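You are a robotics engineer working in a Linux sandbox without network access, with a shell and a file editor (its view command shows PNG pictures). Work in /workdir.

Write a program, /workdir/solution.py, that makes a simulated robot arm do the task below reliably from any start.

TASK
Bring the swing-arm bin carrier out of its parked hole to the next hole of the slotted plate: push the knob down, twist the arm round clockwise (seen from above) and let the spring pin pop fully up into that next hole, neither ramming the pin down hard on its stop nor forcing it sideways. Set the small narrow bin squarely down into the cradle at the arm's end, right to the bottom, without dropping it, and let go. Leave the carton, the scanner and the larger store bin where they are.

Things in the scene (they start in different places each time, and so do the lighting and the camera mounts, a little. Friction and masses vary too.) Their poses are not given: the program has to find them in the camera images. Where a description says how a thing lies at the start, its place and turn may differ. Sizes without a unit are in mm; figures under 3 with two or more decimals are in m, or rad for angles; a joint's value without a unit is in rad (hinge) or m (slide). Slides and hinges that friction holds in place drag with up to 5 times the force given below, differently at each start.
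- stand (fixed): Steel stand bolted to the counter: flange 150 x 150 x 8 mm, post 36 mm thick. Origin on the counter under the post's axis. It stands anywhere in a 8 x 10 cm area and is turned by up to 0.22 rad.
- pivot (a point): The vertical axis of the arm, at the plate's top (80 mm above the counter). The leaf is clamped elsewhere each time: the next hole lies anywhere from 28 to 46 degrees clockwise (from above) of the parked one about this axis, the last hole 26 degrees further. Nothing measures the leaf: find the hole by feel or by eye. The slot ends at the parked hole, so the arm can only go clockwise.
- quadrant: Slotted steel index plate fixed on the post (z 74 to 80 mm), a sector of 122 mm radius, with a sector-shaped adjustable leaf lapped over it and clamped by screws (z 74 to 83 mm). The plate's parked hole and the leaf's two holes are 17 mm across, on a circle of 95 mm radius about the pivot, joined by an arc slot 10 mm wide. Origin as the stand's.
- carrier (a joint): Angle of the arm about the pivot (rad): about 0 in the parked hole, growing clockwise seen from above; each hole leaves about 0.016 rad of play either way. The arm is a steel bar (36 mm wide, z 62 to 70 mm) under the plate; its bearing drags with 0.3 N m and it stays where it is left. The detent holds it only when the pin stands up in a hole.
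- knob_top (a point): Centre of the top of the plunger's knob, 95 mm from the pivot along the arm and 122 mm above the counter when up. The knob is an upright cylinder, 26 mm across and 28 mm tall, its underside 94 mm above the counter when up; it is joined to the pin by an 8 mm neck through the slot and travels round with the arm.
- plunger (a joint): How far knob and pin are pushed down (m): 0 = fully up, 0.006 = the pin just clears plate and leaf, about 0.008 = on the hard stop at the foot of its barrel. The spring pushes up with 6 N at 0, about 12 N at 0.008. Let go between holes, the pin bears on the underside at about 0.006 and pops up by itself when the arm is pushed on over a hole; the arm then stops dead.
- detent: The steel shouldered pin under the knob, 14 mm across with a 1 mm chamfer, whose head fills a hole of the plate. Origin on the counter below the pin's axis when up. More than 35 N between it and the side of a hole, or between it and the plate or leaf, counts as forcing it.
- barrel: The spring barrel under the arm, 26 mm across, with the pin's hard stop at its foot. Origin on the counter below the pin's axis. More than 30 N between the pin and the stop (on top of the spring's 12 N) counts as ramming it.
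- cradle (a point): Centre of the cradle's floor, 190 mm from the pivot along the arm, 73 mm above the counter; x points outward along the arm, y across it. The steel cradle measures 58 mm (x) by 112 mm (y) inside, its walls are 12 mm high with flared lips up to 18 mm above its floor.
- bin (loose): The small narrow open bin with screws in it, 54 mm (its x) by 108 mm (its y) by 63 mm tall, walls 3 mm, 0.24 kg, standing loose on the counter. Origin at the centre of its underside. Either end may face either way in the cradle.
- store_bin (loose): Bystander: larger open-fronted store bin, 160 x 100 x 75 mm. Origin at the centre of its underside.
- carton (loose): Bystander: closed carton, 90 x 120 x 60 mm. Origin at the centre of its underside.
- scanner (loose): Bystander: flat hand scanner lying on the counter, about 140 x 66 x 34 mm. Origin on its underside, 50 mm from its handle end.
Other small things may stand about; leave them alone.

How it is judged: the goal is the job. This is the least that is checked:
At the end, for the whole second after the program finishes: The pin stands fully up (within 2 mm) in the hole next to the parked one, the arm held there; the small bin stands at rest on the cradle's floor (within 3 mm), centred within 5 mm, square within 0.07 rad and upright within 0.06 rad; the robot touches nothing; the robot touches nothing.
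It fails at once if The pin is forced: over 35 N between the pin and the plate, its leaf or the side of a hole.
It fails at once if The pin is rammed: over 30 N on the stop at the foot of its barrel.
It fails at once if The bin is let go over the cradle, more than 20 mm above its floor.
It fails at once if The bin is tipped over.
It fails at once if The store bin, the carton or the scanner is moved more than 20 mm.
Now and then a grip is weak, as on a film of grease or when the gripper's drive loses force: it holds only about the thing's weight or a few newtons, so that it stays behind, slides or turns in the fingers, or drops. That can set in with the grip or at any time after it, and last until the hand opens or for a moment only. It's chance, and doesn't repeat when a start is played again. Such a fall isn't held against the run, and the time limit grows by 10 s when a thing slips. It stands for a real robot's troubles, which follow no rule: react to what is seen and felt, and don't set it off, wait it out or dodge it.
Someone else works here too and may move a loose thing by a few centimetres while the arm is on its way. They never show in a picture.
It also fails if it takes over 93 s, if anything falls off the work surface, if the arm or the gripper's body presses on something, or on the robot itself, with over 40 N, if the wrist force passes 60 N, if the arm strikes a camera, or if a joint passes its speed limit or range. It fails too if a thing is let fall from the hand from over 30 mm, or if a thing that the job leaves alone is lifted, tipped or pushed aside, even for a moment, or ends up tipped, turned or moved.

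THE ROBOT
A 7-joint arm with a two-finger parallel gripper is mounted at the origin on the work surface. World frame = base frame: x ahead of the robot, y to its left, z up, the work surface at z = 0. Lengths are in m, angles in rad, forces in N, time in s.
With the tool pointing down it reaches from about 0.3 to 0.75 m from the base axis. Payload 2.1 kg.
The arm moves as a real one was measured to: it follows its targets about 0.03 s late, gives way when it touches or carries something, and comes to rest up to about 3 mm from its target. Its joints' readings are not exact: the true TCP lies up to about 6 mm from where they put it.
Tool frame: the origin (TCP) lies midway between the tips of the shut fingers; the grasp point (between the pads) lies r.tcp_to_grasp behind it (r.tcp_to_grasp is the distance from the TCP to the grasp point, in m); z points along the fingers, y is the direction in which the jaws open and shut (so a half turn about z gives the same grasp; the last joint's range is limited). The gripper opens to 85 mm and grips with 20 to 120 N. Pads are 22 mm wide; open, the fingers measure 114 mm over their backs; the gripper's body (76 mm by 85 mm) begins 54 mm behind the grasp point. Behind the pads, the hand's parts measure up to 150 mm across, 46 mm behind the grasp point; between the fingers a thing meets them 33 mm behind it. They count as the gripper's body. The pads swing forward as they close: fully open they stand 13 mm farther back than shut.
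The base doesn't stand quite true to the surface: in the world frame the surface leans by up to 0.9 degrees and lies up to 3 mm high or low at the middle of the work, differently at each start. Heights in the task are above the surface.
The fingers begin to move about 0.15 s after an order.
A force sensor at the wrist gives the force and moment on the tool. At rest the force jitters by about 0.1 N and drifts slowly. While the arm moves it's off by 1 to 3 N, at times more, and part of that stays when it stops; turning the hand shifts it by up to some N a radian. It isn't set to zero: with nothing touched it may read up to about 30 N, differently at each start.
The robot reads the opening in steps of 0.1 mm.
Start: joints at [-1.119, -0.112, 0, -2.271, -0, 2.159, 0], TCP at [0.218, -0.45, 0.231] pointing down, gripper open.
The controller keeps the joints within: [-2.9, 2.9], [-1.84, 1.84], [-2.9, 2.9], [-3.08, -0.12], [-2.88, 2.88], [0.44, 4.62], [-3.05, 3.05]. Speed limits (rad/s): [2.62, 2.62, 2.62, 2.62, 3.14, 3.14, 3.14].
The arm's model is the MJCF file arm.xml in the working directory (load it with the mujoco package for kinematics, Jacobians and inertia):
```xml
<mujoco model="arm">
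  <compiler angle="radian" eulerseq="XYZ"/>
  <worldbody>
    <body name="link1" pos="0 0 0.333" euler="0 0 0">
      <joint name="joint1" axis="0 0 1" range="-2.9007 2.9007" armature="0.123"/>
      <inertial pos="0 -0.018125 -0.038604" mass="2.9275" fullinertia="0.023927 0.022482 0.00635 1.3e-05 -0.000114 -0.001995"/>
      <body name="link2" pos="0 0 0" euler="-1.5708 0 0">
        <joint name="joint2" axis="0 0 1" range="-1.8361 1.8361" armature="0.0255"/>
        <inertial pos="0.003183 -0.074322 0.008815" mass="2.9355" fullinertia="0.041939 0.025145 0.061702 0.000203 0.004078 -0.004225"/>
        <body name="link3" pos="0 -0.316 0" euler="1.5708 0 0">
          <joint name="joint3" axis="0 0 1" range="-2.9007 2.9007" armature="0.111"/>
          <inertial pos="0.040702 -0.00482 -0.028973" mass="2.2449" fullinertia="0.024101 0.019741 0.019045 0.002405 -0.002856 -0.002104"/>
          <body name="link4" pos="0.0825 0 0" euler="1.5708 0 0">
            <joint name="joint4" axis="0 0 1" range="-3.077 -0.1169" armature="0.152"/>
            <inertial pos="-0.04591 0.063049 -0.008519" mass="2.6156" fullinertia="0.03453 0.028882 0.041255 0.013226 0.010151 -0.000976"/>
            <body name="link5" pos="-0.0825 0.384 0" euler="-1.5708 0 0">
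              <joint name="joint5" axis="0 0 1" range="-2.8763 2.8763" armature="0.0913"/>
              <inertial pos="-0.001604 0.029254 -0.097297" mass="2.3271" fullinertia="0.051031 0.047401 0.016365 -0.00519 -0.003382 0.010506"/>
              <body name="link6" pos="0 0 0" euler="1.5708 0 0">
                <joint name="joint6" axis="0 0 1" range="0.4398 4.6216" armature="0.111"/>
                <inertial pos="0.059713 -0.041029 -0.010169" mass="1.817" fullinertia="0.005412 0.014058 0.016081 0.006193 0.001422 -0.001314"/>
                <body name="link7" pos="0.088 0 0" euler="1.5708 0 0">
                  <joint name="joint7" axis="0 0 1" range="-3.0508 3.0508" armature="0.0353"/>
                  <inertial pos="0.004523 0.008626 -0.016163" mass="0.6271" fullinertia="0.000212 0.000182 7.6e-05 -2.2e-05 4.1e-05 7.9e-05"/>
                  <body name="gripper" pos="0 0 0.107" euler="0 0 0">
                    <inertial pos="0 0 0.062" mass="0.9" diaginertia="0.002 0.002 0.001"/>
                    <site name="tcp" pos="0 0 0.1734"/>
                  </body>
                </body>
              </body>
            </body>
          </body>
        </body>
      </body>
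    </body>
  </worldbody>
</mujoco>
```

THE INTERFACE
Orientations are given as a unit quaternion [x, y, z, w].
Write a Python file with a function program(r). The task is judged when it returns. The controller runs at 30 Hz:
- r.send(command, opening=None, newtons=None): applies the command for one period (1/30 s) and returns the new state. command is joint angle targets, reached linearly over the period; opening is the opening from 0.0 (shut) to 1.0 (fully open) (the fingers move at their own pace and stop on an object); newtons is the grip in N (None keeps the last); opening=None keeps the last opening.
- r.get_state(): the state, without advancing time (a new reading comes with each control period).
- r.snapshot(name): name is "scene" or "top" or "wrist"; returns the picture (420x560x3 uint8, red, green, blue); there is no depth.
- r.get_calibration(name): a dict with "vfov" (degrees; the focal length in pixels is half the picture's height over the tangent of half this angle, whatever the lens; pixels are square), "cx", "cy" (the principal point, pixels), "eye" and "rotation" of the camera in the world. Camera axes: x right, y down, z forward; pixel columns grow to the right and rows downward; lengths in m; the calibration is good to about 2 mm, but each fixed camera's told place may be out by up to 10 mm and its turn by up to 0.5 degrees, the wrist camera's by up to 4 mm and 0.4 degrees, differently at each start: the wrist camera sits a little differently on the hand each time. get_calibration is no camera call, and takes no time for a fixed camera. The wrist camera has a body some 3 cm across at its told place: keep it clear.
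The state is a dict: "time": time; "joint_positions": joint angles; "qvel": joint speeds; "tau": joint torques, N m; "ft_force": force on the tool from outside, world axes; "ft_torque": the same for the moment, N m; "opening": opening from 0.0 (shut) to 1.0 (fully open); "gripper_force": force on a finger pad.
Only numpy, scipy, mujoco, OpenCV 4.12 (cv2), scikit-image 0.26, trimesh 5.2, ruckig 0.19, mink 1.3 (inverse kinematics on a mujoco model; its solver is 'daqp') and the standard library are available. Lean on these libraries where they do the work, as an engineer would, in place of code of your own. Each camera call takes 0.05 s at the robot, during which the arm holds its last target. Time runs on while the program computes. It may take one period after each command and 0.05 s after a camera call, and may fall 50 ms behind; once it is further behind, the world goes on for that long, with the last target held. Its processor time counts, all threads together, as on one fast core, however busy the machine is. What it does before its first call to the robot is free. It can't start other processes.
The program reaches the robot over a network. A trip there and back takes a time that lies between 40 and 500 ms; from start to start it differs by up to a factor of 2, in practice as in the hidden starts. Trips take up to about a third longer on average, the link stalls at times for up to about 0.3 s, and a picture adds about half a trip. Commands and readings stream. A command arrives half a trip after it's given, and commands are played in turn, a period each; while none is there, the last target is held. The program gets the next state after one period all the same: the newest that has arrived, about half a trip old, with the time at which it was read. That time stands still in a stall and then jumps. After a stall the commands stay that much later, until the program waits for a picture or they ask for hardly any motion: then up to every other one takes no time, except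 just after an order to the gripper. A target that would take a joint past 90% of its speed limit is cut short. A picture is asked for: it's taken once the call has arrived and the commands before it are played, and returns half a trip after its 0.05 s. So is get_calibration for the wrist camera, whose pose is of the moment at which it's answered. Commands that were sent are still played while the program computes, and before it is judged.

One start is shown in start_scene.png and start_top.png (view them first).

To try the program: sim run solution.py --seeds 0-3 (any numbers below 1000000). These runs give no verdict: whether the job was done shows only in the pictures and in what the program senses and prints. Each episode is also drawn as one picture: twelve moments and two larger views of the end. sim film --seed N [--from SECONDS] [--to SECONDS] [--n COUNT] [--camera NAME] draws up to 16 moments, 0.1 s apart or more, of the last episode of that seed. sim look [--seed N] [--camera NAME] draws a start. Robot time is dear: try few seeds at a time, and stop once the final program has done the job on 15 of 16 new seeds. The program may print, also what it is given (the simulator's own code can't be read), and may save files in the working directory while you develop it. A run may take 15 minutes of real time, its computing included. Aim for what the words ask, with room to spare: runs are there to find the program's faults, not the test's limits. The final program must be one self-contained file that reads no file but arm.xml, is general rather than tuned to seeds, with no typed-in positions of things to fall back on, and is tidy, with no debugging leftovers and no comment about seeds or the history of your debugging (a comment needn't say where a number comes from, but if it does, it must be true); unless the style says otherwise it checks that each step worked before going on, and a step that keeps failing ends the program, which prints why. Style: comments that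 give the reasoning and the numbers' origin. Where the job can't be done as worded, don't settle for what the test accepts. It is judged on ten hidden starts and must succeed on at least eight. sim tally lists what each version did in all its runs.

View /workdir/start_scene.png

View /workdir/start_top.png

```bash
cd /workdir; ls -la; sim --help; sim run --help; sim look --help; sim film --help; nproc; python -V
```

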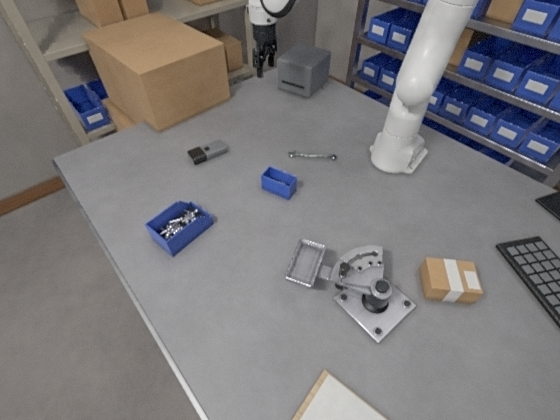

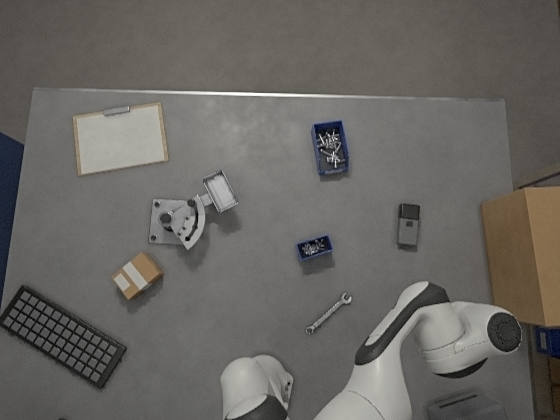

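```text
total 616
drwxr-xr-x  3 agent agent   4096 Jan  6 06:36 .
drwxr-xr-x 23 root  root    4096 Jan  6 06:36 ..
-rw-r--r--  1 agent agent   2519 Jan  1  1970 arm.xml
drwxr-xr-x  2 agent agent   4096 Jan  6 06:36 pics
-rw-r--r--  1 agent agent 323476 Jan  1  1970 start_scene.png
-rw-r--r--  1 agent agent 290070 Jan  1  1970 start_top.png
usage: sim [-h] {run,look,film,tally} ...

positional arguments:
  {run,look,film,tally}

options:
  -h, --help            show this help message and exit
usage: sim run [-h] [--seeds SEEDS] [--film] program

positional arguments:
  program

options:
  -h, --help     show this help message and exit
  --seeds SEEDS
  --film
usage: sim look [-h] [--seed SEED] [--camera CAMERA]

options:
  -h, --help       show this help message and exit
  --seed SEED
  --camera CAMERA
usage: sim film [-h] [--seed SEED] [--from START] [--to STOP] [--n N]
                [--camera CAMERA]

options:
  -h, --help       show this help message and exit
  --seed SEED
  --from START
  --to STOP
  --n N
  --camera CAMERA
4
Python 3.13.15
```

```bash
cd /workdir; ls pics; for s in 1 2 3 4; do sim look --seed $s; done; sim look --seed 1 --camera wrist; sim tally; ls pics
```

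```text
picture: /workdir/pics/look_1.png
picture: /workdir/pics/look_2.png
picture: /workdir/pics/look_3.png
picture: /workdir/pics/look_4.png
picture: /workdir/pics/look_5.png
no runs yet
look_1.png
look_2.png
look_3.png
look_4.png
look_5.png
```

View /workdir/pics/look_1.png

View /workdir/pics/look_2.png

View /workdir/pics/look_3.png

View /workdir/pics/look_5.png

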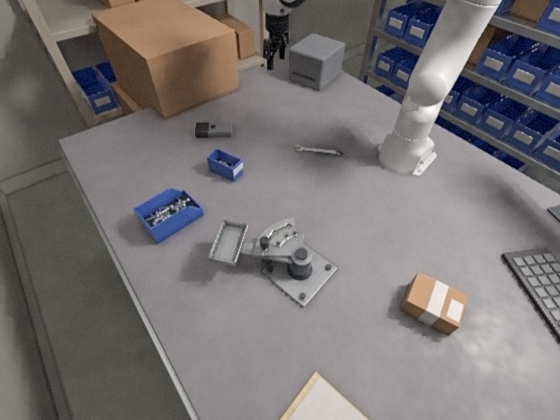

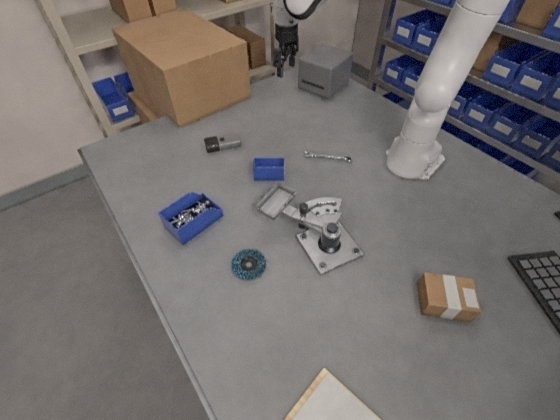

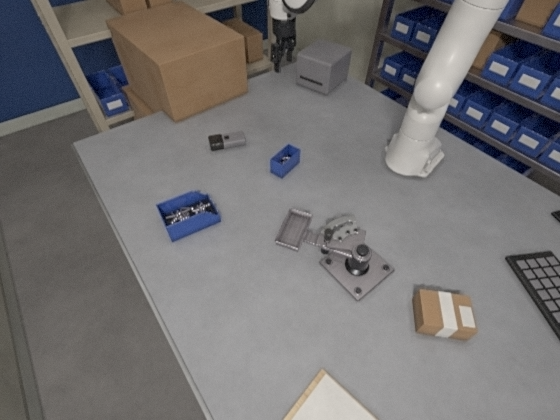

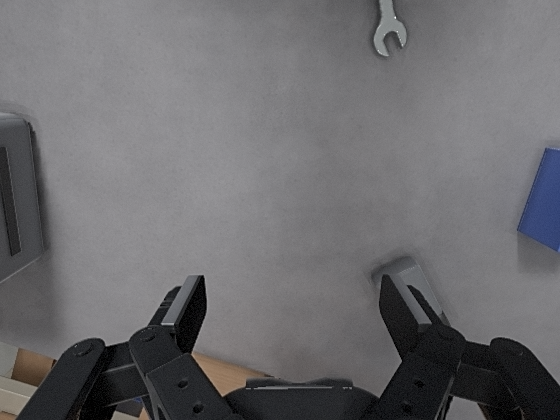

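```bash
mkdir -p /workdir/dev && cd /workdir && cat > dev/probe0.py <<'E'
import numpy as np, pickle, cv2, mujoco
def program(r):
    s=r.get_state(); print(s, r.tcp_to_grasp, [a for a in dir(r) if not a.startswith('_')])
    m=mujoco.MjModel.from_xml_path('arm.xml'); d=mujoco.MjData(m)
    d.qpos[:]=s['joint_positions']; mujoco.mj_kinematics(m,d)
    p=d.site_xpos[0]; R=d.site_xmat[0].reshape(3,3); print(p,R)
    for n in ['scene','top','wrist']:
        c=r.get_calibration(n); print(n,c, r.get_state()['time'])
    from scipy.spatial.transform import Rotation as Ro
    Rc=np.array(c['rotation']); 
    if Rc.size==4: Rc=Ro.from_quat(Rc).as_matrix()
    print(R.T@(np.array(c['eye'])-p), R.T@Rc)
E
sim run dev/probe0.py --seeds 1
```

```text
seed 1: ran (1.5 s)
  peaks (forces smoothed over 0.04 s; joint_speed as a share of its limit): {'wrist_N': 0.04, 'joint_speed': 0.0}
  printed:
    {'time': 0.0, 'joint_positions': array([-1.11899974e+00, -1.12218291e-01,  4.55303925e-07, -2.27266541e+00,
           -2.46429987e-05,  2.15858224e+00, -1.01481310e-06]), 'qvel': array([-0.00076155, -0.00059428,  0.00099137,  0.00019951,  0.00053348,
            0.00115183,  0.00154033]), 'tau': array([  0.29029512, -26.91786878,   0.25807205,  23.7445183 ,
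             0.6914982 ,   2.73011351,  -0.05258791]), 'ft_force': array([  2.28456839, -14.61597897,  -6.62320816]), 'ft_torque': array([0.0355141 , 0.00059871, 0.0001371 ]), 'gripper_force': 0.0, 'opening': 1.0001170960187353} 0.0187 ['IKError', 'get_calibration', 'get_state', 'send', 'snapshot', 'tcp_to_grasp']
    [ 0.21789952 -0.44902524  0.2307248 ] [[ 4.36596168e-01 -8.99657215e-01 -8.26105414e-04]
     [-8.99655661e-01 -4.36596949e-01  1.67197953e-03]
     [-1.86488355e-03  1.32305544e-05 -9.99998261e-01]]
    scene {'vfov': 66.04588006678883, 'cx': 274.4138258589283, 'cy': 208.8573582995079, 'eye': array([0.89627865, 0.43004411, 0.77609914]), 'rotation': array([ 0.29412191,  0.89364347, -0.31935164, -0.11361415])} 0.0
    top {'vfov': 56.46140656077181, 'cx': 283.56016105157465, 'cy': 204.96010391722442, 'eye': array([ 0.29050528, -0.03390236,  1.32406803]), 'rotation': array([-0.68930525,  0.71716848, -0.07007896,  0.07494382])} 0.0
    wrist {'vfov': 68.97075799807546, 'cx': 284.322758652027, 'cy': 209.71788127328128, 'eye': array([ 0.17481658, -0.37537209,  0.37355651]), 'rotation': array([0.96115964, 0.22112352, 0.03753651, 0.16083394])} 0.1083
    [-0.08533869  0.00660503 -0.14267272] [[-6.10674731e-04  9.44838261e-01  3.27536697e-01]
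     [-9.99999272e-01 -2.36049253e-04 -1.18351905e-03]
     [-1.04091929e-03 -3.27537181e-01  9.44837717e-01]]
1 run
```

```bash
cd /workdir && cat > dev/bp.py <<'E'
import numpy as np
from scipy.spatial.transform import Rotation as Ro
c={'vfov': 66.04588006678883, 'cx': 274.4138258589283, 'cy': 208.8573582995079, 'eye': np.array([0.89627865, 0.43004411, 0.77609914]), 'rotation': [ 0.29412191,  0.89364347, -0.31935164, -0.11361415]}
f=210/np.tan(np.radians(c['vfov']/2));R=Ro.from_quat(c['rotation']).as_matrix()
for n,u,v,z in [('pivot',302,256,.09),('knob',264,240,.122),('cradle',229,243,.073),('bin',225,160,.063),('store',168,208,.07),('carton',435,298,.06)]:
    d=R@[(u-c['cx'])/f,(v-c['cy'])/f,1];print(n,c['eye']+d*(z-c['eye'][2])/d[2])
E
python dev/bp.py
```

```text
pivot [0.58329028 0.1419333  0.09      ]
knob [0.64363608 0.06598115 0.122     ]
cradle [ 0.70334893 -0.00718427  0.073     ]
bin [ 0.54094675 -0.29732476  0.063     ]
store [ 0.77921404 -0.21134082  0.07      ]
carton [0.38958831 0.4035718  0.06      ]
```

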